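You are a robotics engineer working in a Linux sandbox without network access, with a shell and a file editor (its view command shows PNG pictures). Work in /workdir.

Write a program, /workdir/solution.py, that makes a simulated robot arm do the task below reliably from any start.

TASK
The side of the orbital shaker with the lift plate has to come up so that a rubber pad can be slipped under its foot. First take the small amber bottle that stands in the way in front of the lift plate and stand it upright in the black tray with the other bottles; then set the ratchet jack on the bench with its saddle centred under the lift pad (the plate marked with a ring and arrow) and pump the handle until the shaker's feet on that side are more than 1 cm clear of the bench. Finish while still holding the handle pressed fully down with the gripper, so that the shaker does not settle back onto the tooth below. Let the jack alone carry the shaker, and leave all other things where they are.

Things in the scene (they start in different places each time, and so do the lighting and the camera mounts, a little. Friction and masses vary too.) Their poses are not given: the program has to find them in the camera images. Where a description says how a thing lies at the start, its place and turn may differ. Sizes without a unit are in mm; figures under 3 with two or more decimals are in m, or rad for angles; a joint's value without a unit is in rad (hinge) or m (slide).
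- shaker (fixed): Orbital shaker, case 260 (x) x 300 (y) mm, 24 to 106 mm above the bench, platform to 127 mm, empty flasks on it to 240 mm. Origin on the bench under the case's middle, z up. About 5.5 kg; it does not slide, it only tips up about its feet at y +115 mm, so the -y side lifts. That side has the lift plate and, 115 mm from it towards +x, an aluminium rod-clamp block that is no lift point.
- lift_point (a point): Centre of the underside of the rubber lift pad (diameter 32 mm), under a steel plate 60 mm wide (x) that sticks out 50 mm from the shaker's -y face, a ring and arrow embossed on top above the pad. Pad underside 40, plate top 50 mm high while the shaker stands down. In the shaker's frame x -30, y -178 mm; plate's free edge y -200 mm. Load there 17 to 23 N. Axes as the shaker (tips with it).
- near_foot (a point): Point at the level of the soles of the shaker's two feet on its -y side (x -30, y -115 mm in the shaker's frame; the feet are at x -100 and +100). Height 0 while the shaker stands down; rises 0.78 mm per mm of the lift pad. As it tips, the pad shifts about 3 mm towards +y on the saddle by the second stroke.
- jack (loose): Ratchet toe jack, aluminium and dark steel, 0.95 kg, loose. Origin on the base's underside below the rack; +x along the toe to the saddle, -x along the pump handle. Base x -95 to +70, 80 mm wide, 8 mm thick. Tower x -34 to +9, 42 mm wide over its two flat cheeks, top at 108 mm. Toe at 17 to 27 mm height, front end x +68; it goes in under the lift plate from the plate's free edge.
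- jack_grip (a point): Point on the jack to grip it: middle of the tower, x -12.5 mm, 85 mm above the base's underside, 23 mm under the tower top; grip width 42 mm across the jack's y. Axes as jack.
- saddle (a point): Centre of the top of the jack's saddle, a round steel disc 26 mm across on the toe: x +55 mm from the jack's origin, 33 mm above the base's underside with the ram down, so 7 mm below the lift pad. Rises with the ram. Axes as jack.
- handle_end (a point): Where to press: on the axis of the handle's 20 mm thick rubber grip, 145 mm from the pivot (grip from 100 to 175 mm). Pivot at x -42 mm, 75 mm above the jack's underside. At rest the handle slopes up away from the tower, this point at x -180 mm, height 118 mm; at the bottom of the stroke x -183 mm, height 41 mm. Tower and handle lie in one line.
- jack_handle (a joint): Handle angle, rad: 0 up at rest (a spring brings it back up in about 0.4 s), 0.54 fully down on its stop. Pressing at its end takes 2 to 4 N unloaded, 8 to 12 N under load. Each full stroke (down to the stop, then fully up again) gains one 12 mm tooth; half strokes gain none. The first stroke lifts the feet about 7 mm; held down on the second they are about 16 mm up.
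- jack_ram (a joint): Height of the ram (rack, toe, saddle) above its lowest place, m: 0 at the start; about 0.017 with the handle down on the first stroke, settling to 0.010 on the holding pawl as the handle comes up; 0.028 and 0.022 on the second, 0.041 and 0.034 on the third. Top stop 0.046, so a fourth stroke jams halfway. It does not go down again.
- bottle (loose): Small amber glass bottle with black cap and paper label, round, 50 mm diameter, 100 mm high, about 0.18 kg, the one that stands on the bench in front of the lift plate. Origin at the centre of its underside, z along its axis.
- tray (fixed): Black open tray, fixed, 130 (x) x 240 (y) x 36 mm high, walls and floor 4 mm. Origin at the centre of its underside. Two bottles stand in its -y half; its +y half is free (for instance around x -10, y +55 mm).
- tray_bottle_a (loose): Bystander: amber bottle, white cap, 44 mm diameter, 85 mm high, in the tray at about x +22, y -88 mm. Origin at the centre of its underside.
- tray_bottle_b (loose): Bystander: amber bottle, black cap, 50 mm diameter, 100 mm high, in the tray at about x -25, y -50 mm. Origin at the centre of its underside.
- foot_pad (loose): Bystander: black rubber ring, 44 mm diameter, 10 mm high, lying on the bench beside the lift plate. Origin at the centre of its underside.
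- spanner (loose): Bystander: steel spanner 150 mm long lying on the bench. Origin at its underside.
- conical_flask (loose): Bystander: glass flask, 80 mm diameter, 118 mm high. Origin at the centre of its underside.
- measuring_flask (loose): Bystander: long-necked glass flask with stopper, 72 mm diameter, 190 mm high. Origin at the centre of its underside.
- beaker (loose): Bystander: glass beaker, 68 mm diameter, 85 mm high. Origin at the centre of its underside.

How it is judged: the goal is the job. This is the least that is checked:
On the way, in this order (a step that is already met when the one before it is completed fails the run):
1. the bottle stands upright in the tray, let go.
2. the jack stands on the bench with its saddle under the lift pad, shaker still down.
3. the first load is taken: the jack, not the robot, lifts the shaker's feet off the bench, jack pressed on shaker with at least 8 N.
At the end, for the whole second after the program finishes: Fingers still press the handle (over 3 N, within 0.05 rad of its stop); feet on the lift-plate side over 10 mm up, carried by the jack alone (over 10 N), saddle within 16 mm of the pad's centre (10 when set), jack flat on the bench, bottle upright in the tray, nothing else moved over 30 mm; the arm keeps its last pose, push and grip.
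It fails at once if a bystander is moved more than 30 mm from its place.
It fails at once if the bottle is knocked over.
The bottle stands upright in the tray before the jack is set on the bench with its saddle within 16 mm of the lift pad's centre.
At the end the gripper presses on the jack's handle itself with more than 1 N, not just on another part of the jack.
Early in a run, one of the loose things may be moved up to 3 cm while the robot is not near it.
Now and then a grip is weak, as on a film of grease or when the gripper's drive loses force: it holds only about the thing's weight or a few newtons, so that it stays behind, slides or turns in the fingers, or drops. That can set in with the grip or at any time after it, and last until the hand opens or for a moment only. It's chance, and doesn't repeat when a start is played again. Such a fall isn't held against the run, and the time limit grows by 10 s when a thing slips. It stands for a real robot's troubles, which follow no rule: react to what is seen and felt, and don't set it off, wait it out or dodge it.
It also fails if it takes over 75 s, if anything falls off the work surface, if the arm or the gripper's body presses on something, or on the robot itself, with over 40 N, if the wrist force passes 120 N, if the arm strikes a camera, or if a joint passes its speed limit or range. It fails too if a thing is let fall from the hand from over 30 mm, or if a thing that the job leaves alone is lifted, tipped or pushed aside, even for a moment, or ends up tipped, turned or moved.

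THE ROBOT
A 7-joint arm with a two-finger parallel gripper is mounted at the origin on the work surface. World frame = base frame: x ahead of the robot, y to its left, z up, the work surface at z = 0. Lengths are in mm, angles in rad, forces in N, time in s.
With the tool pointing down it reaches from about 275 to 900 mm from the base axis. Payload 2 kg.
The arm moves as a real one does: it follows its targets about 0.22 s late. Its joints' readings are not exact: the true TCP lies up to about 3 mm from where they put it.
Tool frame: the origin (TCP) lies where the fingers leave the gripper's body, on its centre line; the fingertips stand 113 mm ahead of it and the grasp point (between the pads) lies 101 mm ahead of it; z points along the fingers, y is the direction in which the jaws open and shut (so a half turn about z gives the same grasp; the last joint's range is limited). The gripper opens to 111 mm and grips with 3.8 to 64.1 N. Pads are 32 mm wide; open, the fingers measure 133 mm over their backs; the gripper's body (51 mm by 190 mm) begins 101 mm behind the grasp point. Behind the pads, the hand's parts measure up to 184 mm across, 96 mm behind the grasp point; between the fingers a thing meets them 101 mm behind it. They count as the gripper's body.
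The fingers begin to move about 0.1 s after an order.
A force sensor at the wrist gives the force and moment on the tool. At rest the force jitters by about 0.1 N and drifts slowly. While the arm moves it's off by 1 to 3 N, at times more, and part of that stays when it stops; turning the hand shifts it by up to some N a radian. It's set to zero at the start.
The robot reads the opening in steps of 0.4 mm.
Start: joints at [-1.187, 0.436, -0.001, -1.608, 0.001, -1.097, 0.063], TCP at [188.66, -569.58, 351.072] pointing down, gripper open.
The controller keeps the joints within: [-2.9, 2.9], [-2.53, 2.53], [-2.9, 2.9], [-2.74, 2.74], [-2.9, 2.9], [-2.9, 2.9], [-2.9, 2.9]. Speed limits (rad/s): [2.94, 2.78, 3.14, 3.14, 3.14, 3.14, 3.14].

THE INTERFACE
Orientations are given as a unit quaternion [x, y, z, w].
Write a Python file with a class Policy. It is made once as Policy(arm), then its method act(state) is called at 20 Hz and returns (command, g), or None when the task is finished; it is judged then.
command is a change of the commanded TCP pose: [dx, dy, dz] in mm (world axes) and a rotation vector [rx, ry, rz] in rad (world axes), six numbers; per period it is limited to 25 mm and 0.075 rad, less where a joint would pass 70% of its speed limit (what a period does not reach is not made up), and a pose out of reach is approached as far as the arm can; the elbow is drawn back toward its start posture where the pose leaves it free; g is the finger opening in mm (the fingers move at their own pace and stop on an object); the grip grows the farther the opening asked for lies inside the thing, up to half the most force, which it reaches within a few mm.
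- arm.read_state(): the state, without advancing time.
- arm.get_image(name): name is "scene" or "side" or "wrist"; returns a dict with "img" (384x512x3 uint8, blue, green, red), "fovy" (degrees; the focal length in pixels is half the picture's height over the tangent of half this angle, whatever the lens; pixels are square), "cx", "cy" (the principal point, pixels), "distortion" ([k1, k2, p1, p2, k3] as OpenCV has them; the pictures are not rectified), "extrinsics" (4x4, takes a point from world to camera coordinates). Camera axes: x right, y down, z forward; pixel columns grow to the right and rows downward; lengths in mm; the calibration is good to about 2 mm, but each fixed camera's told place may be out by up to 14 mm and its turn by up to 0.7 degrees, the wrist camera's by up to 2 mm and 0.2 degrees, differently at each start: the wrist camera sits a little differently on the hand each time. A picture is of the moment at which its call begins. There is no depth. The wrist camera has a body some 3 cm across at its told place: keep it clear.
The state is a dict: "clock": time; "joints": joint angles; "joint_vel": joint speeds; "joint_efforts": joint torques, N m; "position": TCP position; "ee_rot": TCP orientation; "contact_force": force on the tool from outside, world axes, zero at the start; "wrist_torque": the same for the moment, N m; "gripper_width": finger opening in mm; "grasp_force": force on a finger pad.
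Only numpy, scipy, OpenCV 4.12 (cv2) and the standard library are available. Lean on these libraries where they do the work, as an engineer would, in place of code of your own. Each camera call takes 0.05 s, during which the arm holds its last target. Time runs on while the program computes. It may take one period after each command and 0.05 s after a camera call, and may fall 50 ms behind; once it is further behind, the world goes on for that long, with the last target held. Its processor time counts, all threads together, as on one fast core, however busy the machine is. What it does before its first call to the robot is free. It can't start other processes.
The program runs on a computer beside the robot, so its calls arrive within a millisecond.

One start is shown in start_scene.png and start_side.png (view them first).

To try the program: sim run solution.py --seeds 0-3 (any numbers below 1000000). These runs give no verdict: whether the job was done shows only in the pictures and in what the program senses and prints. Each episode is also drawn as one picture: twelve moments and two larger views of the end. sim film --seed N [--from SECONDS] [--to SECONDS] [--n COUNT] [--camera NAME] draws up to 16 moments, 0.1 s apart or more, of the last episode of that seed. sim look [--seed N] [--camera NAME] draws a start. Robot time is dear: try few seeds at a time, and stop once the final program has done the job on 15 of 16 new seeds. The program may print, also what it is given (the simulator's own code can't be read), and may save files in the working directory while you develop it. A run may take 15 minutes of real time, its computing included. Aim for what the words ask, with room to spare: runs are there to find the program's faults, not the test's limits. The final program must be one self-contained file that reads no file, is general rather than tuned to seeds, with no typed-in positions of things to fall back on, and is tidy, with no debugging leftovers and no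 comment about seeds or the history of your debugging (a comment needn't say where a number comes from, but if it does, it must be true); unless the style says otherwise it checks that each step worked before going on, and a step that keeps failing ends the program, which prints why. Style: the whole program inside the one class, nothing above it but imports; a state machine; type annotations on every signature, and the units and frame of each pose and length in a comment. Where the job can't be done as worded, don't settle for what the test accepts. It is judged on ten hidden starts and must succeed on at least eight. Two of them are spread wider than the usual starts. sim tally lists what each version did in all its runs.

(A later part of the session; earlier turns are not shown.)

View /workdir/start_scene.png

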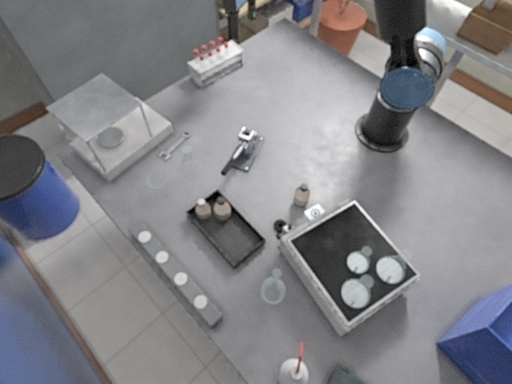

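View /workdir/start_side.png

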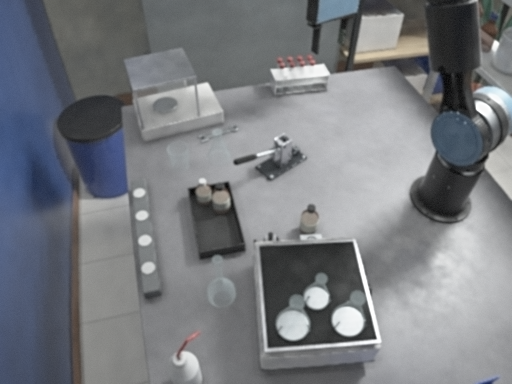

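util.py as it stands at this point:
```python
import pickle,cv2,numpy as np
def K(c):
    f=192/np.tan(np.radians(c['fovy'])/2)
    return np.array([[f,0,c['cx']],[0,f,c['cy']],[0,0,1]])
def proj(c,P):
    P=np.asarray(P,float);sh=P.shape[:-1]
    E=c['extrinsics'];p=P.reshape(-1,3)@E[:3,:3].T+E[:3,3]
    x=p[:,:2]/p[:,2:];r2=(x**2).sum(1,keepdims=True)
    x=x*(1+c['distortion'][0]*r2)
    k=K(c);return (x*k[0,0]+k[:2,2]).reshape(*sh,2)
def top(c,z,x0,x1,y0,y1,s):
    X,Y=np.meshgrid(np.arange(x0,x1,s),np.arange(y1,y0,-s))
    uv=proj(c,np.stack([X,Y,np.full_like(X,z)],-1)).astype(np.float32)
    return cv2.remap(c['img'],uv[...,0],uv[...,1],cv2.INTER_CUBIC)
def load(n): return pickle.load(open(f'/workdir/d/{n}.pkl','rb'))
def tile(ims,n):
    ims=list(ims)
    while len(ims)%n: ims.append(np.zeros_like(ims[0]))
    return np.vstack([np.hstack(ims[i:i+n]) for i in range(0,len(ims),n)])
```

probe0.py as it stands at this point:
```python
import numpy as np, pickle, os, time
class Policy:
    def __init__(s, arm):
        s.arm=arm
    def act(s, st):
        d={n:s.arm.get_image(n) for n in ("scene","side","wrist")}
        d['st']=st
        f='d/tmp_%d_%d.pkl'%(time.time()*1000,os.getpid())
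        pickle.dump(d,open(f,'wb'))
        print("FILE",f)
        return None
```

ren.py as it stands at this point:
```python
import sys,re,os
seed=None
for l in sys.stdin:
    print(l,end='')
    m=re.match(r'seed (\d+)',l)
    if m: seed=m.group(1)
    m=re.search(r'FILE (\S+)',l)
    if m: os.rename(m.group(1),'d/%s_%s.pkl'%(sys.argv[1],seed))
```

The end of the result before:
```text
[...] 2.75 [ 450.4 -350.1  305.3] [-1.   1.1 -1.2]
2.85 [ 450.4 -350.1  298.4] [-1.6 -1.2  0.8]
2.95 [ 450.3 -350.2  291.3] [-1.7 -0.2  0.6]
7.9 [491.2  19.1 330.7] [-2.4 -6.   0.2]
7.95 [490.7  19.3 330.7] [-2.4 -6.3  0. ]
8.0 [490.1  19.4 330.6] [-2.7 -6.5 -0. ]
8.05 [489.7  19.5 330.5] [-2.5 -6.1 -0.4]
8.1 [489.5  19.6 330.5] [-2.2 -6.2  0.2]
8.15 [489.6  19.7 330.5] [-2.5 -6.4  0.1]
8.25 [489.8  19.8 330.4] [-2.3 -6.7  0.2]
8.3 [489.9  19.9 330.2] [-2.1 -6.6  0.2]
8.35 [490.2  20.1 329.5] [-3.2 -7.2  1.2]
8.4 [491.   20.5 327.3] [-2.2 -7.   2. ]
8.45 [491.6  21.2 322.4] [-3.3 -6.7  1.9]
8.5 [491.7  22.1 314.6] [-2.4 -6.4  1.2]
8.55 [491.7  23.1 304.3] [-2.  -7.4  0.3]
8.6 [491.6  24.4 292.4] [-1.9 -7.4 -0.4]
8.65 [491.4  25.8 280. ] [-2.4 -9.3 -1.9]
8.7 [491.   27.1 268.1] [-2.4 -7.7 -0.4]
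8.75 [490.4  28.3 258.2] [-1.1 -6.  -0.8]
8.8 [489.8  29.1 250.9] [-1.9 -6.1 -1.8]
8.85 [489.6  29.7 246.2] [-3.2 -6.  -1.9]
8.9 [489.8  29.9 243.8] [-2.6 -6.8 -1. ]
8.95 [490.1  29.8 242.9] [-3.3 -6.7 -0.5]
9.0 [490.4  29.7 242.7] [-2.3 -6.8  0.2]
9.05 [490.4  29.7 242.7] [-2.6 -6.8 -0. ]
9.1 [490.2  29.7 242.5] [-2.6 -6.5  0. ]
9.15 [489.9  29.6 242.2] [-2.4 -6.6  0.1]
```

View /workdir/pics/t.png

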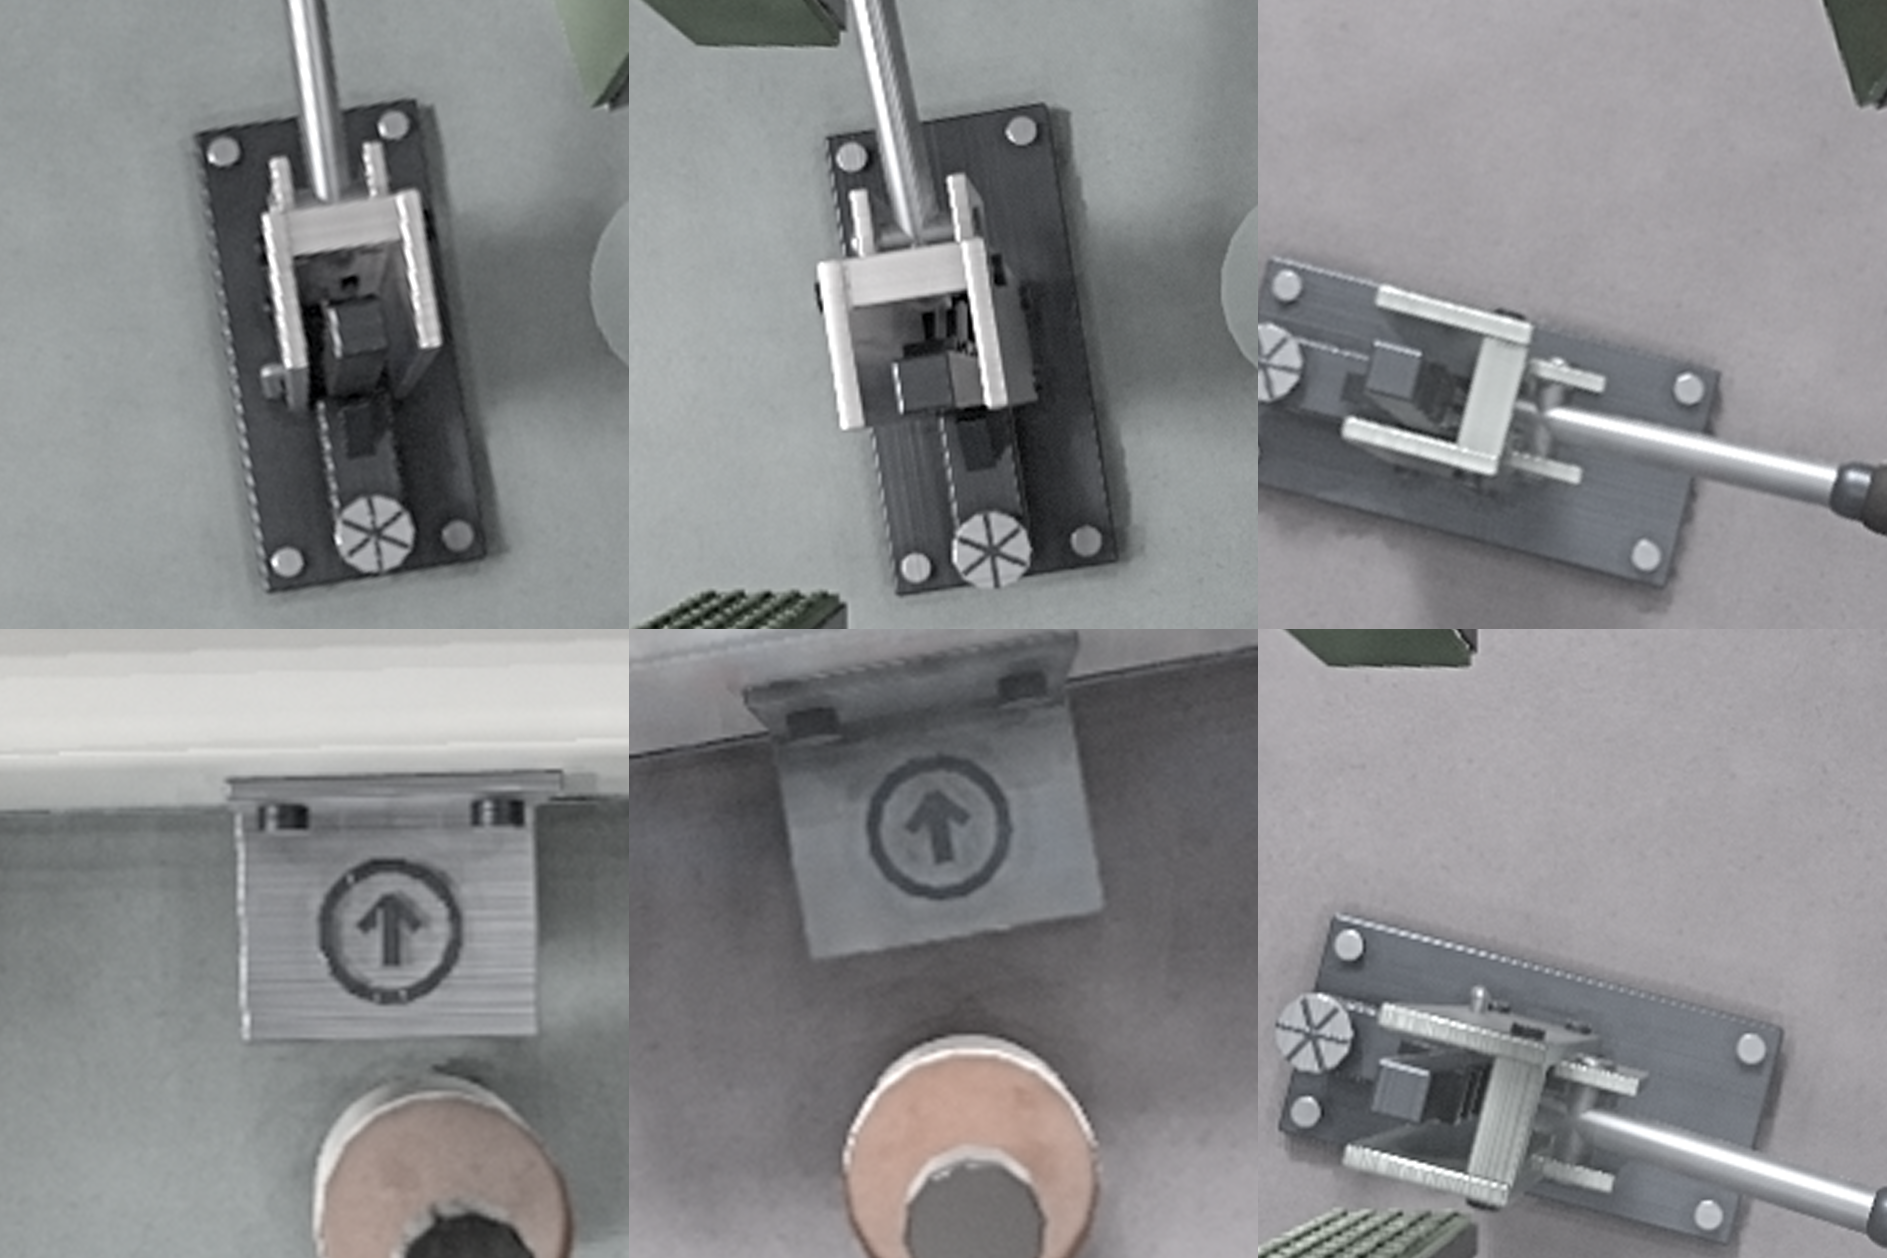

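```bash
cd /workdir; python3 - <<'E'
from util import *
P0=load('p1_0')[0];P1=load('p1_1')[0]
ims=[top(load('start_5')['scene'],127,300,700,-80,320,.64),top(load('start_0')['scene'],127,350,750,70,470,.64),top(P0[3][0],127,350,750,-100,300,.64),
 top(P1[4][0],72,450,575,-10,115,.2),top(P1[4][0],100,450,575,-10,115,.2),top(P1[3][0],100,450,575,-10,115,.2)]
print([i.shape for i in ims])
cv2.imwrite('pics/t.png',tile(ims,3))
for P in (P0,P1):
  for k in (3,4): print(np.linalg.inv(P[k][0]['extrinsics'])[:3,3])
E
```

View /workdir/pics/t.png

```text
[(625, 625, 3), (625, 625, 3), (625, 625, 3), (625, 625, 3), (625, 625, 3), (625, 625, 3)]
[504.65915522  87.18176956 414.73122121]
[504.64187415  97.1673787  326.46871536]
[504.65925365  87.18207808 414.73257407]
[504.64232942  97.16787804 326.47019157]
```

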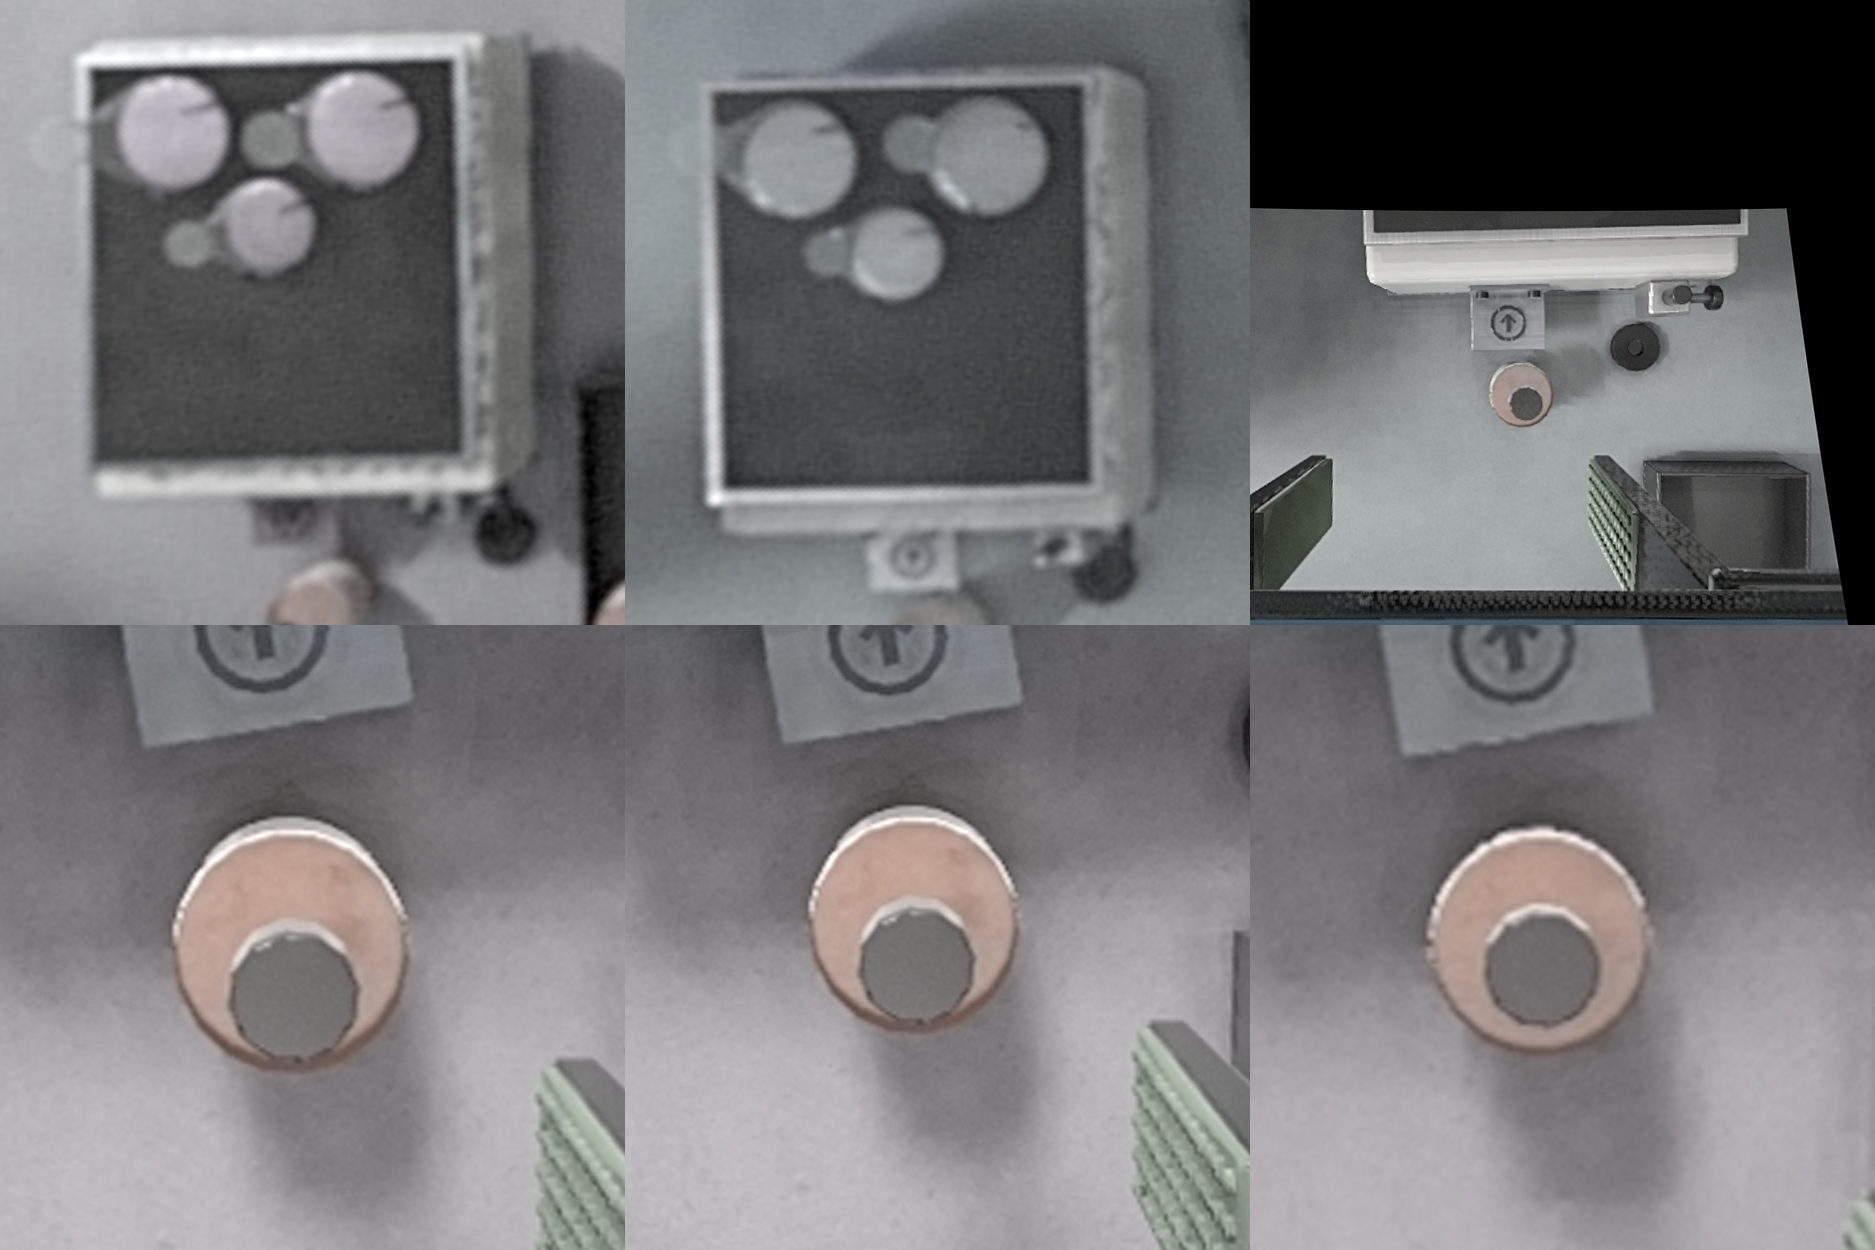

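```bash
cd /workdir; sim run probe0.py --seeds 12-35 | python3 ren.py start | tail -1
cat > vis.py <<'E'
from __future__ import annotations

from enum import Enum, auto
from typing import Any, Callable, Generator, NamedTuple, Optional, Sequence

import cv2
import numpy as np
from numpy.lib.stride_tricks import sliding_window_view
from scipy.optimize import minimize
from scipy.spatial.transform import Rotation


class Policy:
    class View(NamedTuple):
        """One picture, prepared for matching. Pixels that show the hand are NaN."""
        light: np.ndarray       # log brightness
        amber: np.ndarray       # redness, scaled like light
        extrinsics: np.ndarray  # 4x4, world to camera, mm
        focal: float            # pixels
        centre: np.ndarray      # principal point, pixels
        k1: float               # radial distortion

    class Model(NamedTuple):
        """Edges of a thing: rows of x, y, z (mm, its own frame) and the level unit
        vector that points to the side where the channel's value is higher."""
        edges: np.ndarray
        channel: str

    @staticmethod
    def _line(a: Sequence[float], b: Sequence[float], z: float, n: int) -> np.ndarray:
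        """n edge rows from a to b (xy, mm, thing's frame) at height z, bright on the right."""
        a, b = np.asarray(a, float), np.asarray(b, float)
        along = (b - a) / np.linalg.norm(b - a)
        points = a + np.outer((np.arange(n) + 0.5) / n, b - a)
        return np.c_[points, np.tile([z, along[1], -along[0]], (n, 1))]

    @classmethod
    def _dark_box(cls, x0: float, x1: float, y0: float, y1: float, z: float, gap: float) -> np.ndarray:
        """Edge rows, gap apart, around a dark rectangle at height z (mm, thing's frame)."""
        corners = [(x0, y0), (x1, y0), (x1, y1), (x0, y1), (x0, y0)]
        return np.vstack([cls._line(a, b, z, round(np.hypot(b[0] - a[0], b[1] - a[1]) / gap))
                          for a, b in zip(corners, corners[1:])])

    @staticmethod
    def _disc(x: float, y: float, z: float, radius: float, n: int, bright: bool) -> np.ndarray:
        """n edge rows around a bright or a dark level disc (mm, thing's frame)."""
        angle = np.linspace(0, 2 * np.pi, n, endpoint=False)
        out = np.c_[np.cos(angle), np.sin(angle)]
        return np.c_[(x, y) + radius * out, np.full(n, z), -out if bright else out]

    def _build_models(self) -> None:
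        line, box, disc = self._line, self._dark_box, self._disc
        flasks = [disc(x, y, 132, r, 8, True) for x, y, r in ((-60, 85, 33), (60, 85, 33), (0, 22, 28))]
        self.shaker_model = self.Model(np.vstack([box(-117, 117, -127, 127, 127, 25), *flasks]), "light")
        rim = box(-65, 65, -120, 120, 36, 20)
        self.tray_model = self.Model(np.vstack([rim, box(-65, 65, -120, 120, 0, 40),
                                                disc(-25, -50, 57, 25, 6, True), disc(22, -88, 50, 22, 6, True)]), "light")
        def grip(n):
            rows = []
            for r in np.linspace(110, 170, n):
                x, z = -42 - r * np.cos(0.3), 75 + r * np.sin(0.3)
                rows += [(x, 10, z, 0, 1), (x, -10, z, 0, -1)]
            return np.array(rows)
        self.jack_outline = self.Model(np.vstack([box(-95, 70, -40, 40, 4, 20), grip(7)]), "light")
        bolts = [disc(x, y, 10, 5.2, 12, True) for x in (-85, 60) for y in (-30, 30)]
        tower = [line((-22, -15), (9, -15), 108, 6), line((9, 15), (-22, 15), 108, 6), line((-22, 15), (-22, -15), 108, 6)]
        self.jack_model = self.Model(np.vstack([box(-95, 70, -40, 40, 8, 10), grip(6), *bolts, *tower,
                                                disc(55, 0, 33, 13, 20, True)]), "light")
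        self.plate_model = self.Model(np.vstack([
            disc(0, 0, 50.5, 14.4, 28, False), disc(0, 0, 50.5, 11.8, 28, True),
            line((1.5, -8), (1.5, 1), 50.5, 4), line((-1.5, 1), (-1.5, -8), 50.5, 4),
            line((30, -22), (-30, -22), 50, 10), line((-30, -22), (-30, 15), 50, 5), line((30, 15), (30, -22), 50, 5)]), "light")
        self.bottle_model = self.Model(np.vstack([disc(0, 0, 57, 25, 32, True), disc(0, 0, 100, 11.5, 16, False)]), "amber")

    @staticmethod
    def _pose(position, yaw):
        pose = np.eye(4)
        pose[:3, :3] = Rotation.from_euler("z", yaw).as_matrix()
        pose[:len(position), 3] = position
        return pose

    @staticmethod
    def _yaw(pose):
        return float(np.arctan2(pose[1, 0], pose[0, 0]))

    def _prepare(self, shot):
        blue, green, red = cv2.split(cv2.GaussianBlur(shot["img"].astype(np.float32), (0, 0), 0.7) + 8)
        focal = red.shape[0] / 2 / np.tan(np.radians(shot["fovy"]) / 2)
        return self.View(np.log(blue + green + red), 4 * np.log(red / green), np.asarray(shot["extrinsics"], float), focal,
                         np.array([shot["cx"], shot["cy"]]), shot["distortion"][0])

    @staticmethod
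    def _project(view, points):
        cam = points @ view.extrinsics[:3, :3].T + view.extrinsics[:3, 3]
        ray = cam[..., :2] / np.maximum(cam[..., 2:], 1.0)
        r2 = np.minimum(ray[..., :1] ** 2 + ray[..., 1:] ** 2, 1.0)
        return (view.centre + view.focal * ray * (1 + view.k1 * r2)).astype(np.float32)

    def _sample(self, view, channel, points):
        return cv2.remap(getattr(view, channel), self._project(view, points), None, cv2.INTER_LINEAR,
                         borderMode=cv2.BORDER_CONSTANT, borderValue=np.nan)

    @staticmethod
    def _probes(model, pose, spread):
        side = np.c_[model.edges[:, 3:] * spread, np.zeros(len(model.edges))]
        return np.stack([model.edges[:, :3] + side, model.edges[:, :3] - side]) @ pose[:3, :3].T + pose[:3, 3]

    def _search(self, view, model, centre, reach, yaws, step):
        cells = np.ceil(np.broadcast_to(reach, 2) / step).astype(int)
        margin = int(np.linalg.norm(model.edges[:, :2], axis=1).max() / step) + 3
        xs, ys = (c + step * np.arange(-n - margin, n + margin + 1) for c, n in zip(centre, cells))
        heights, layer = np.unique(np.round(model.edges[:, 2] / step) * step, return_inverse=True)
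        plan = np.stack([self._sample(view, model.channel, np.stack(np.broadcast_arrays(xs[:, None], ys, z), -1))
                         for z in heights])
        windows = sliding_window_view(plan, 2 * cells + 1, axis=(1, 2))
        best, best_score = None, -np.inf
        for yaw in yaws:
            cell = np.round(self._probes(model, self._pose((0, 0), yaw), step)[..., :2] / step).astype(int) + margin
            high, low = windows[layer, cell[..., 0], cell[..., 1]]
            contrast = cv2.patchNaNs(np.clip(high - low, -self.CONTRAST, self.CONTRAST).reshape(len(high), -1), 0)
            scores = contrast.mean(axis=0).reshape(high.shape[1:])
            at = np.unravel_index(scores.argmax(), scores.shape)
            if scores[at] > best_score:
                best, best_score = self._pose(centre + step * (at - cells), yaw), scores[at]
        return best
    CONTRAST = 0.35

    def _score(self, view, model, pose, spread):
        high, low = self._sample(view, model.channel, self._probes(model, pose, spread))
        contrast = np.tanh((high - low) / self.CONTRAST)
        return float(np.nansum(contrast) / len(contrast))

    def _fit(self, view, model, pose, spread, axes=(0, 1, 5)):
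        def moved(values):
            change = np.zeros(6)
            change[list(axes)] = values
            step = np.eye(4)
            step[:3, :3], step[:3, 3] = cv2.Rodrigues(change[3:] / 60)[0], change[:3]
            return pose @ step
        simplex = np.vstack([np.zeros(len(axes)), 1.5 * spread * np.eye(len(axes))])
        result = minimize(lambda v: -self._score(view, model, moved(v), spread), simplex[0], method="Nelder-Mead",
                          options={"initial_simplex": simplex, "xatol": 0.1, "fatol": 1e-3})
        return moved(result.x), -result.fun
E
cat > tv.py <<'E'
from util import *
import time,sys
from vis import Policy
cv2.setNumThreads(1)
p=Policy();p._build_models()
def draw(im,v,m,T,col,s=1):
    for u in p._project(v,m.edges[:,:3]@T[:3,:3].T+T[:3,3]): cv2.circle(im,tuple(np.round(u*s).astype(int)),1,col,-1)
if __name__=='__main__':
  ims=[]
  for i in range(36):
    d=load(f'start_{i}');out=[];res={}
    for cam in('scene','side'):
        t=time.time();v=p._prepare(d[cam]);im=d[cam]['img'].copy()
        for n,m in(('sh',p.shaker_model),('tr',p.tray_model),('ja',p.jack_outline)):
            T=p._search(v,m,np.array([550,0]),(330,520),np.arange(0,6.28,0.1),8)
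            T,s=p._fit(v,m,T,5)
            draw(im,v,m,T,(0,255,0));out.append('%s %4.0f %4.0f %4.0f %.2f'%(n,T[0,3],T[1,3],np.degrees(p._yaw(T)),s))
        if cam=='scene':ims.append(im)
    print(i,' | '.join(out),'%.2f'%(time.time()-t))
  cv2.imwrite('pics/t.png',tile([i[40:360,100:470] for i in ims[12:]],6))
E
OMP_NUM_THREADS=1 python3 tv.py
```

View /workdir/pics/t.png

```text
24 run
0 sh  526  284    1 0.90 | tr  693 -138   -4 0.49 | ja  460 -362  -80 0.72 | sh  537  288    2 0.94 | tr  699 -120   -0 0.68 | ja  468 -348  -82 0.74 0.15
1 sh  507  308   10 0.89 | tr  676  -90   -4 0.47 | ja  423 -373  168 0.61 | sh  498  305   10 0.89 | tr  658  -89   -2 0.63 | ja  408 -371  165 0.63 0.14
2 sh  488  287    1 0.93 | tr  718   48   -4 0.54 | ja  455 -250  111 0.77 | sh  508  287    1 0.93 | tr  733   52   -2 0.65 | ja  476 -249  111 0.79 0.14
3 sh  463  338    7 0.90 | tr  668  -39   -4 0.55 | ja  411 -295 -139 0.67 | sh  461  341    7 0.83 | tr  660  -31   -1 0.68 | ja  403 -300 -138 0.64 0.15
4 sh  506  251   -5 0.95 | tr  681  -88   -1 0.55 | ja  405 -259   81 0.72 | sh  519  250   -5 0.94 | tr  685  -75    0 0.68 | ja  419 -249   82 0.84 0.14
5 sh  475  153    1 0.94 | tr  713  -53   -0 0.50 | ja  412 -294  123 0.79 | sh  474  162    1 0.84 | tr  706  -42    1 0.60 | ja  413 -280  124 0.79 0.14
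6 sh  382  322   23 0.75 | tr  694 -110   -1 0.49 | ja  491 -291  177 0.71 | sh  379  331   24 0.89 | tr  678  -97   -2 0.63 | ja  474 -280  177 0.77 0.15
7 sh  527  347    4 0.91 | tr  710  -41    0 0.54 | ja  478 -341 -100 0.81 | sh  538  343    5 0.82 | tr  718  -34    2 0.70 | ja  497 -343 -101 0.65 0.15
8 sh  564  256  -16 0.91 | tr  715  -94   -1 0.51 | ja  371 -365  120 0.64 | sh  540  246  -15 0.95 | tr  687  -95   -0 0.56 | ja  333 -387  125 0.64 0.15
9 sh  478  285    8 0.94 | tr  645  -69   -2 0.50 | ja  386 -349  140 0.79 | sh  488  290    8 0.90 | tr  651  -42    1 0.60 | ja  400 -334  141 0.74 0.14
10 sh  540  268   -4 0.92 | tr  697  -72    0 0.49 | ja  397 -277  100 0.74 | sh  534  271   -3 0.92 | tr  688  -65    1 0.51 | ja  395 -272  100 0.73 0.14
11 sh  522  322  -13 0.96 | tr  707  -60    1 0.61 | ja  398 -251   67 0.86 | sh  539  325  -13 0.93 | tr  728  -43    0 0.61 | ja  417 -250   67 0.82 0.14
12 sh  541  290  -12 0.95 | tr  685 -139  179 0.51 | ja  643 -200  -98 0.62 | sh  530  293  -11 0.93 | tr  684 -120   -2 0.62 | ja  651 -219  -89 0.66 0.14
13 sh  521  253    8 0.98 | tr  703 -133    1 0.55 | ja  457 -315   87 0.78 | sh  513  247    8 0.94 | tr  700 -126   -0 0.68 | ja  450 -325   88 0.82 0.14
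14 sh  446  173    7 0.92 | tr  697 -158   -2 0.50 | ja  381 -273  104 0.72 | sh  454  161    7 0.93 | tr  701 -169   -1 0.62 | ja  388 -291  104 0.81 0.14
15 sh  534  267    6 0.95 | tr  695  -98    1 0.51 | ja  440 -324 -118 0.76 | sh  530  272    6 0.95 | tr  686  -90    1 0.66 | ja  437 -323 -120 0.75 0.14
16 sh  577  305  -23 0.95 | tr  700  -89  177 0.49 | ja  479 -220   35 0.78 | sh  576  282  -22 0.94 | tr  700 -101   -2 0.63 | ja  475 -256   35 0.78 0.14
17 sh  513  308    7 0.87 | tr  720  -42    0 0.52 | ja  480 -326   79 0.79 | sh  497  298    7 0.95 | tr  698  -43    1 0.67 | ja  460 -342   80 0.81 0.15
18 sh  420  350    8 0.88 | tr  702  -74   -1 0.52 | ja  483 -222   85 0.72 | sh  408  356    9 0.90 | tr  692  -61   -0 0.67 | ja  480 -218   86 0.79 0.15
19 sh  460  339   -1 0.97 | tr  667    2    1 0.54 | ja  418 -421  -80 0.81 | sh  485  335   -1 0.90 | tr  683    5    2 0.66 | ja  448 -422  -79 0.72 0.15
20 sh  509  340   13 0.93 | tr  712 -146   -4 0.64 | ja  391 -387  -93 0.75 | sh  516  340   13 0.85 | tr  726 -137   -2 0.67 | ja  399 -408  -95 0.63 0.15
21 sh  534  353  -10 0.93 | tr  715   -9   -3 0.56 | ja  458 -276  -83 0.76 | sh  530  356  -11 0.65 | tr  700    7   -1 0.71 | ja  443 -264  -86 0.70 0.15
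22 sh  517  286   -5 0.85 | tr  705  -76    2 0.47 | ja  350 -331  126 0.51 | sh  522  278   -5 0.93 | tr  706  -77    1 0.55 | ja  361 -343  125 0.58 0.15
23 sh  465  272   17 0.94 | tr  706  -94    0 0.54 | ja  419 -255  129 0.67 | sh  465  257   18 0.97 | tr  704 -101    1 0.68 | ja  424 -274  131 0.74 0.14
24 sh  479  334   13 0.92 | tr  707 -106   -3 0.52 | ja  419 -264  168 0.75 | sh  483  322   13 0.96 | tr  706 -115   -2 0.65 | ja  417 -270  167 0.79 0.13
25 sh  410  264   23 0.92 | tr  696  -71   -3 0.53 | ja  497 -308   82 0.86 | sh  407  277   23 0.88 | tr  694  -49   -2 0.59 | ja  498 -296   83 0.78 0.15
26 sh  414  306   14 0.90 | tr  681  -93   -2 0.54 | ja  385 -284  121 0.76 | sh  415  296   14 0.95 | tr  676  -96   -1 0.63 | ja  385 -294  121 0.76 0.15
27 sh  419  289   27 0.83 | tr  730    9   -1 0.55 | ja  361 -302 -160 0.46 | sh  396  286   27 0.96 | tr  701    8   -1 0.61 | ja  340 -334 -152 0.75 0.15
28 sh  485  224   18 0.91 | tr  659 -102   -3 0.47 | ja  328  287 -159 0.48 | sh  485  217   19 0.93 | tr  654 -104   -4 0.59 | ja  381 -274 -154 0.74 0.17
29 sh  485  206    9 0.96 | tr  715 -157    5 0.55 | ja  512 -460  -80 0.77 | sh  467  223   10 0.94 | tr  695 -124    2 0.65 | ja  495 -435  -81 0.65 0.17
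30 sh  488  269    0 0.97 | tr  708 -103   -0 0.54 | ja  445 -380 -149 0.68 | sh  487  258    1 0.91 | tr  708 -106    1 0.57 | ja  454 -395 -148 0.70 0.17
31 sh  408  238   16 0.95 | tr  686  -73    1 0.51 | ja  521 -258   81 0.73 | sh  402  233   17 0.97 | tr  674  -69    2 0.69 | ja  511 -260   82 0.87 0.17
32 sh  380  350   12 0.95 | tr  692  -82   -3 0.55 | ja  427 -403  -71 0.78 | sh  395  356   12 0.88 | tr  702  -60   -1 0.68 | ja  447 -384  -70 0.73 0.17
33 sh  422  206   11 0.95 | tr  716  -27   -2 0.49 | ja  359 -390  135 0.61 | sh  427  210   12 0.95 | tr  710  -11   -1 0.61 | ja  366 -377  136 0.67 0.18
34 sh  462  336   -4 0.86 | tr  691 -181    1 0.44 | ja  398 -342  123 0.57 | sh  455  347   -5 0.90 | tr  668 -164   -0 0.52 | ja  380 -332  122 0.64 0.18
35 sh  607  239  -10 0.96 | tr  700 -149   -6 0.53 | ja  327 -368  145 0.76 | sh  603  261  -10 0.94 | tr  692 -117   -2 0.67 | ja  325 -344  147 0.77 0.17
```

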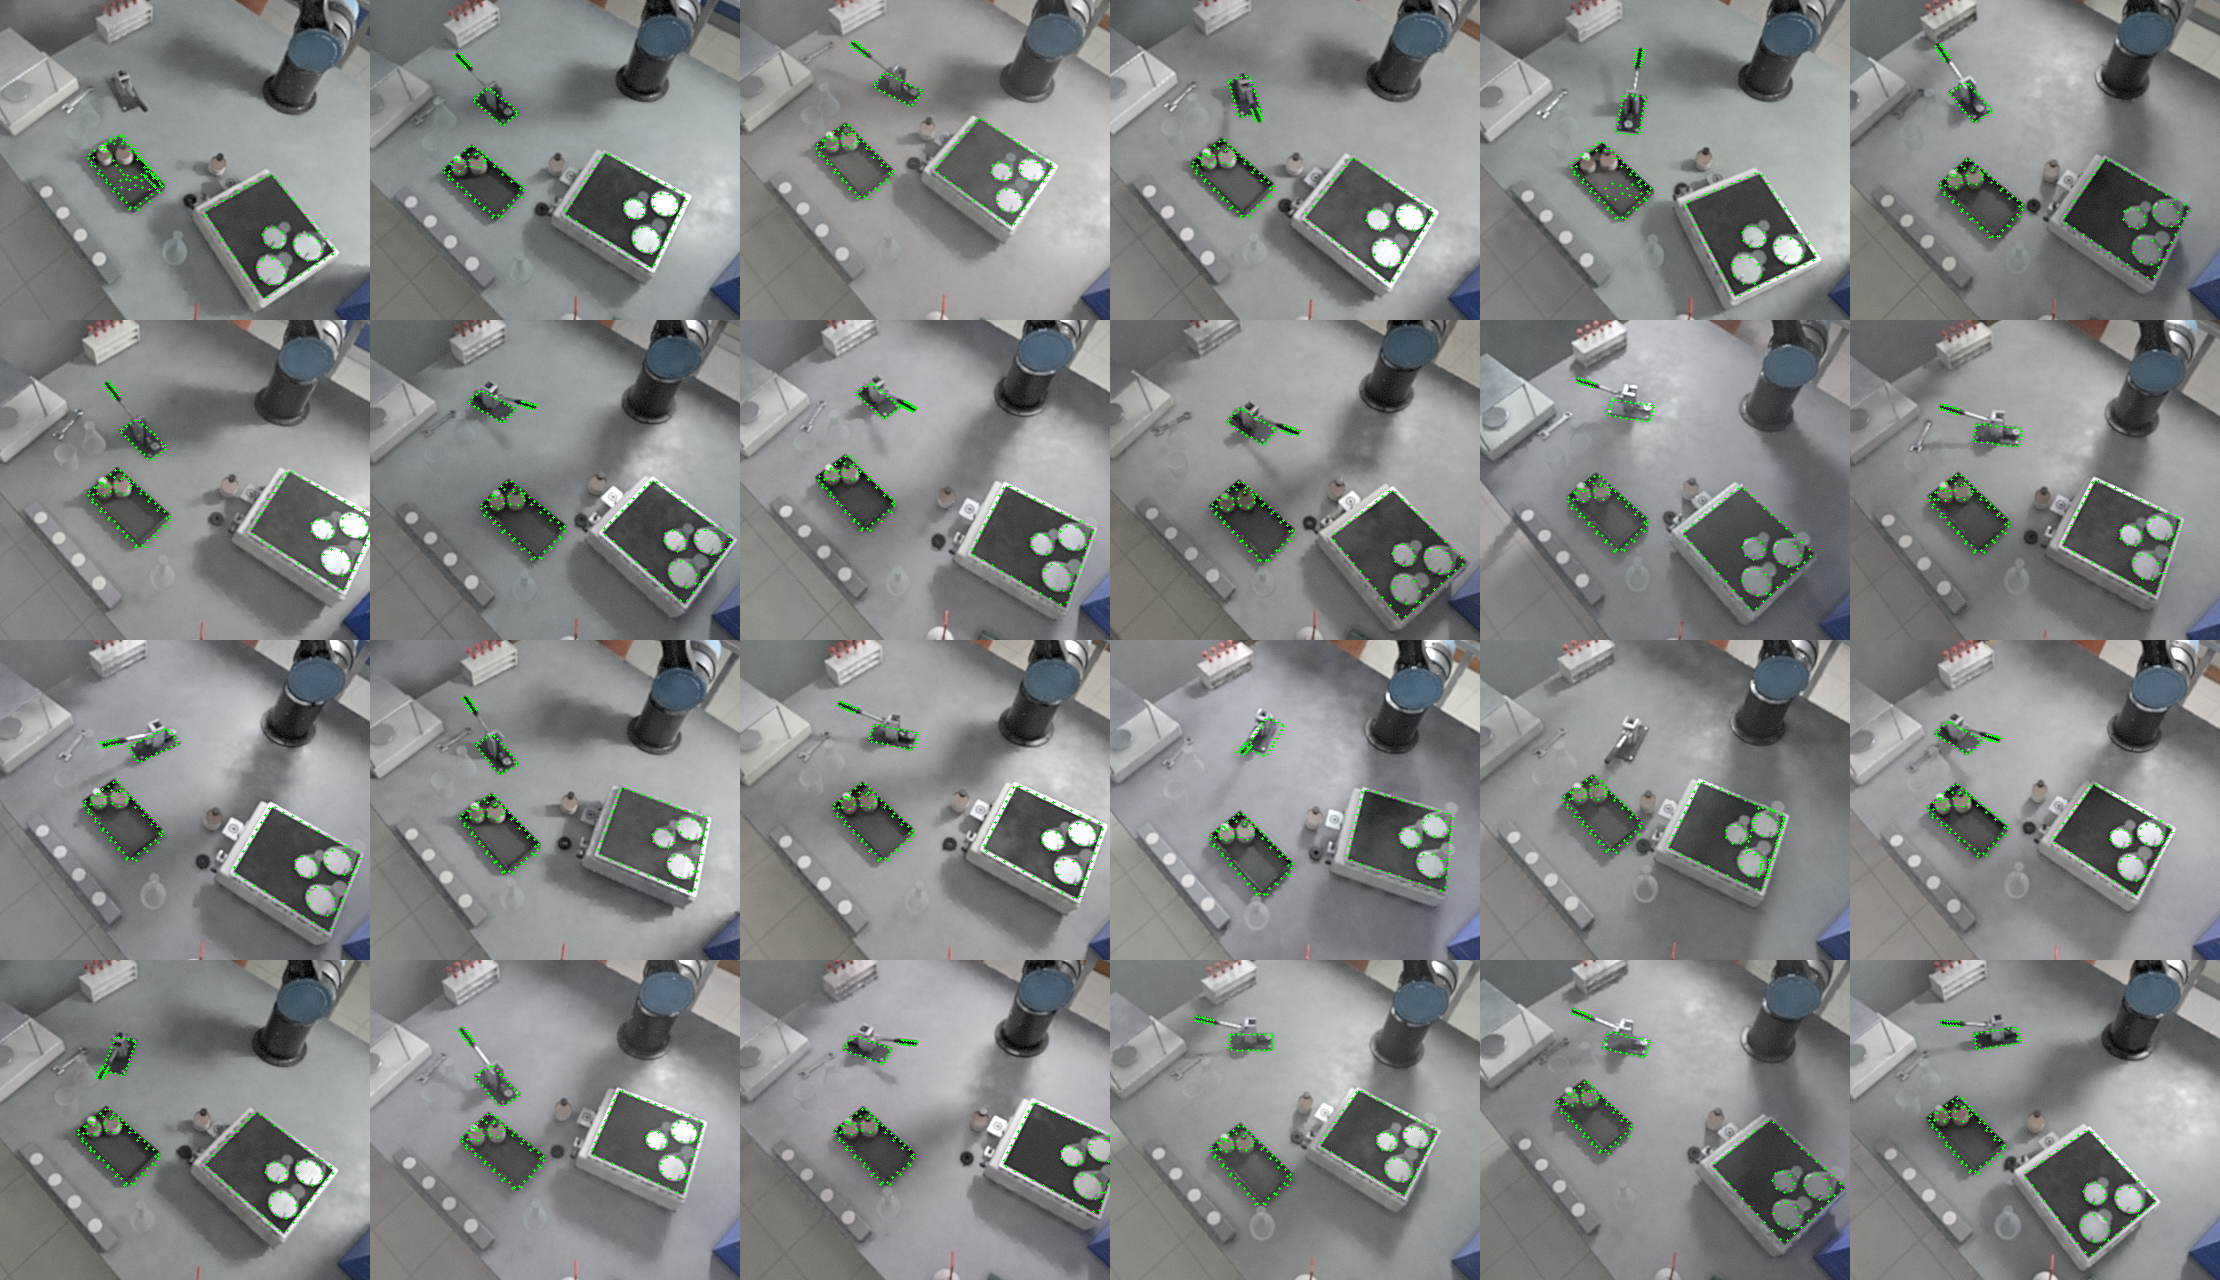

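```bash
cd /workdir; python3 - <<'E'
from util import *
P0=load('p1_0')[0];P1=load('p1_1')[0]
def tri(obs):
    A=np.zeros((3,3));b=np.zeros(3)
    for c,uv in obs:
        T=np.linalg.inv(c['extrinsics']);r=cv2.undistortPoints(np.array([[uv]],float),K(c),c['distortion'])[0,0]
        d=T[:3,:3]@np.r_[r,1];d/=np.linalg.norm(d);M=np.eye(3)-np.outer(d,d);A+=M;b+=M@T[:3,3]
    return np.linalg.solve(A,b)
f=lambda x,y:((x%666)/1.3,(y-499)/1.3)
print('rod',tri([(P0[3][0],f(540,599)),(P0[4][0],f(1288,603))]),'ring',tri([(P0[3][0],f(351,629)),(P0[4][0],f(1022,643))]))
print('rod',tri([(P1[3][0],f(512,532)),(P1[4][0],f(1252,514))]),'knob',tri([(P1[3][0],f(553,535)),(P1[4][0],f(1295,517))]),'ring',tri([(P1[3][0],f(330,602)),(P1[4][0],f(993,606))]))
E
```

View /workdir/pics/film_16_1.png

```text
rod [631.88584751 113.16110878 111.84681675] ring [518.42670126  95.94108403  47.4273831 ]
rod [611.42352724 150.2288205  113.21049145] knob [652.635134   157.6030778   75.14643837] ring [501.83190091 121.04235641 -22.52105388]
```

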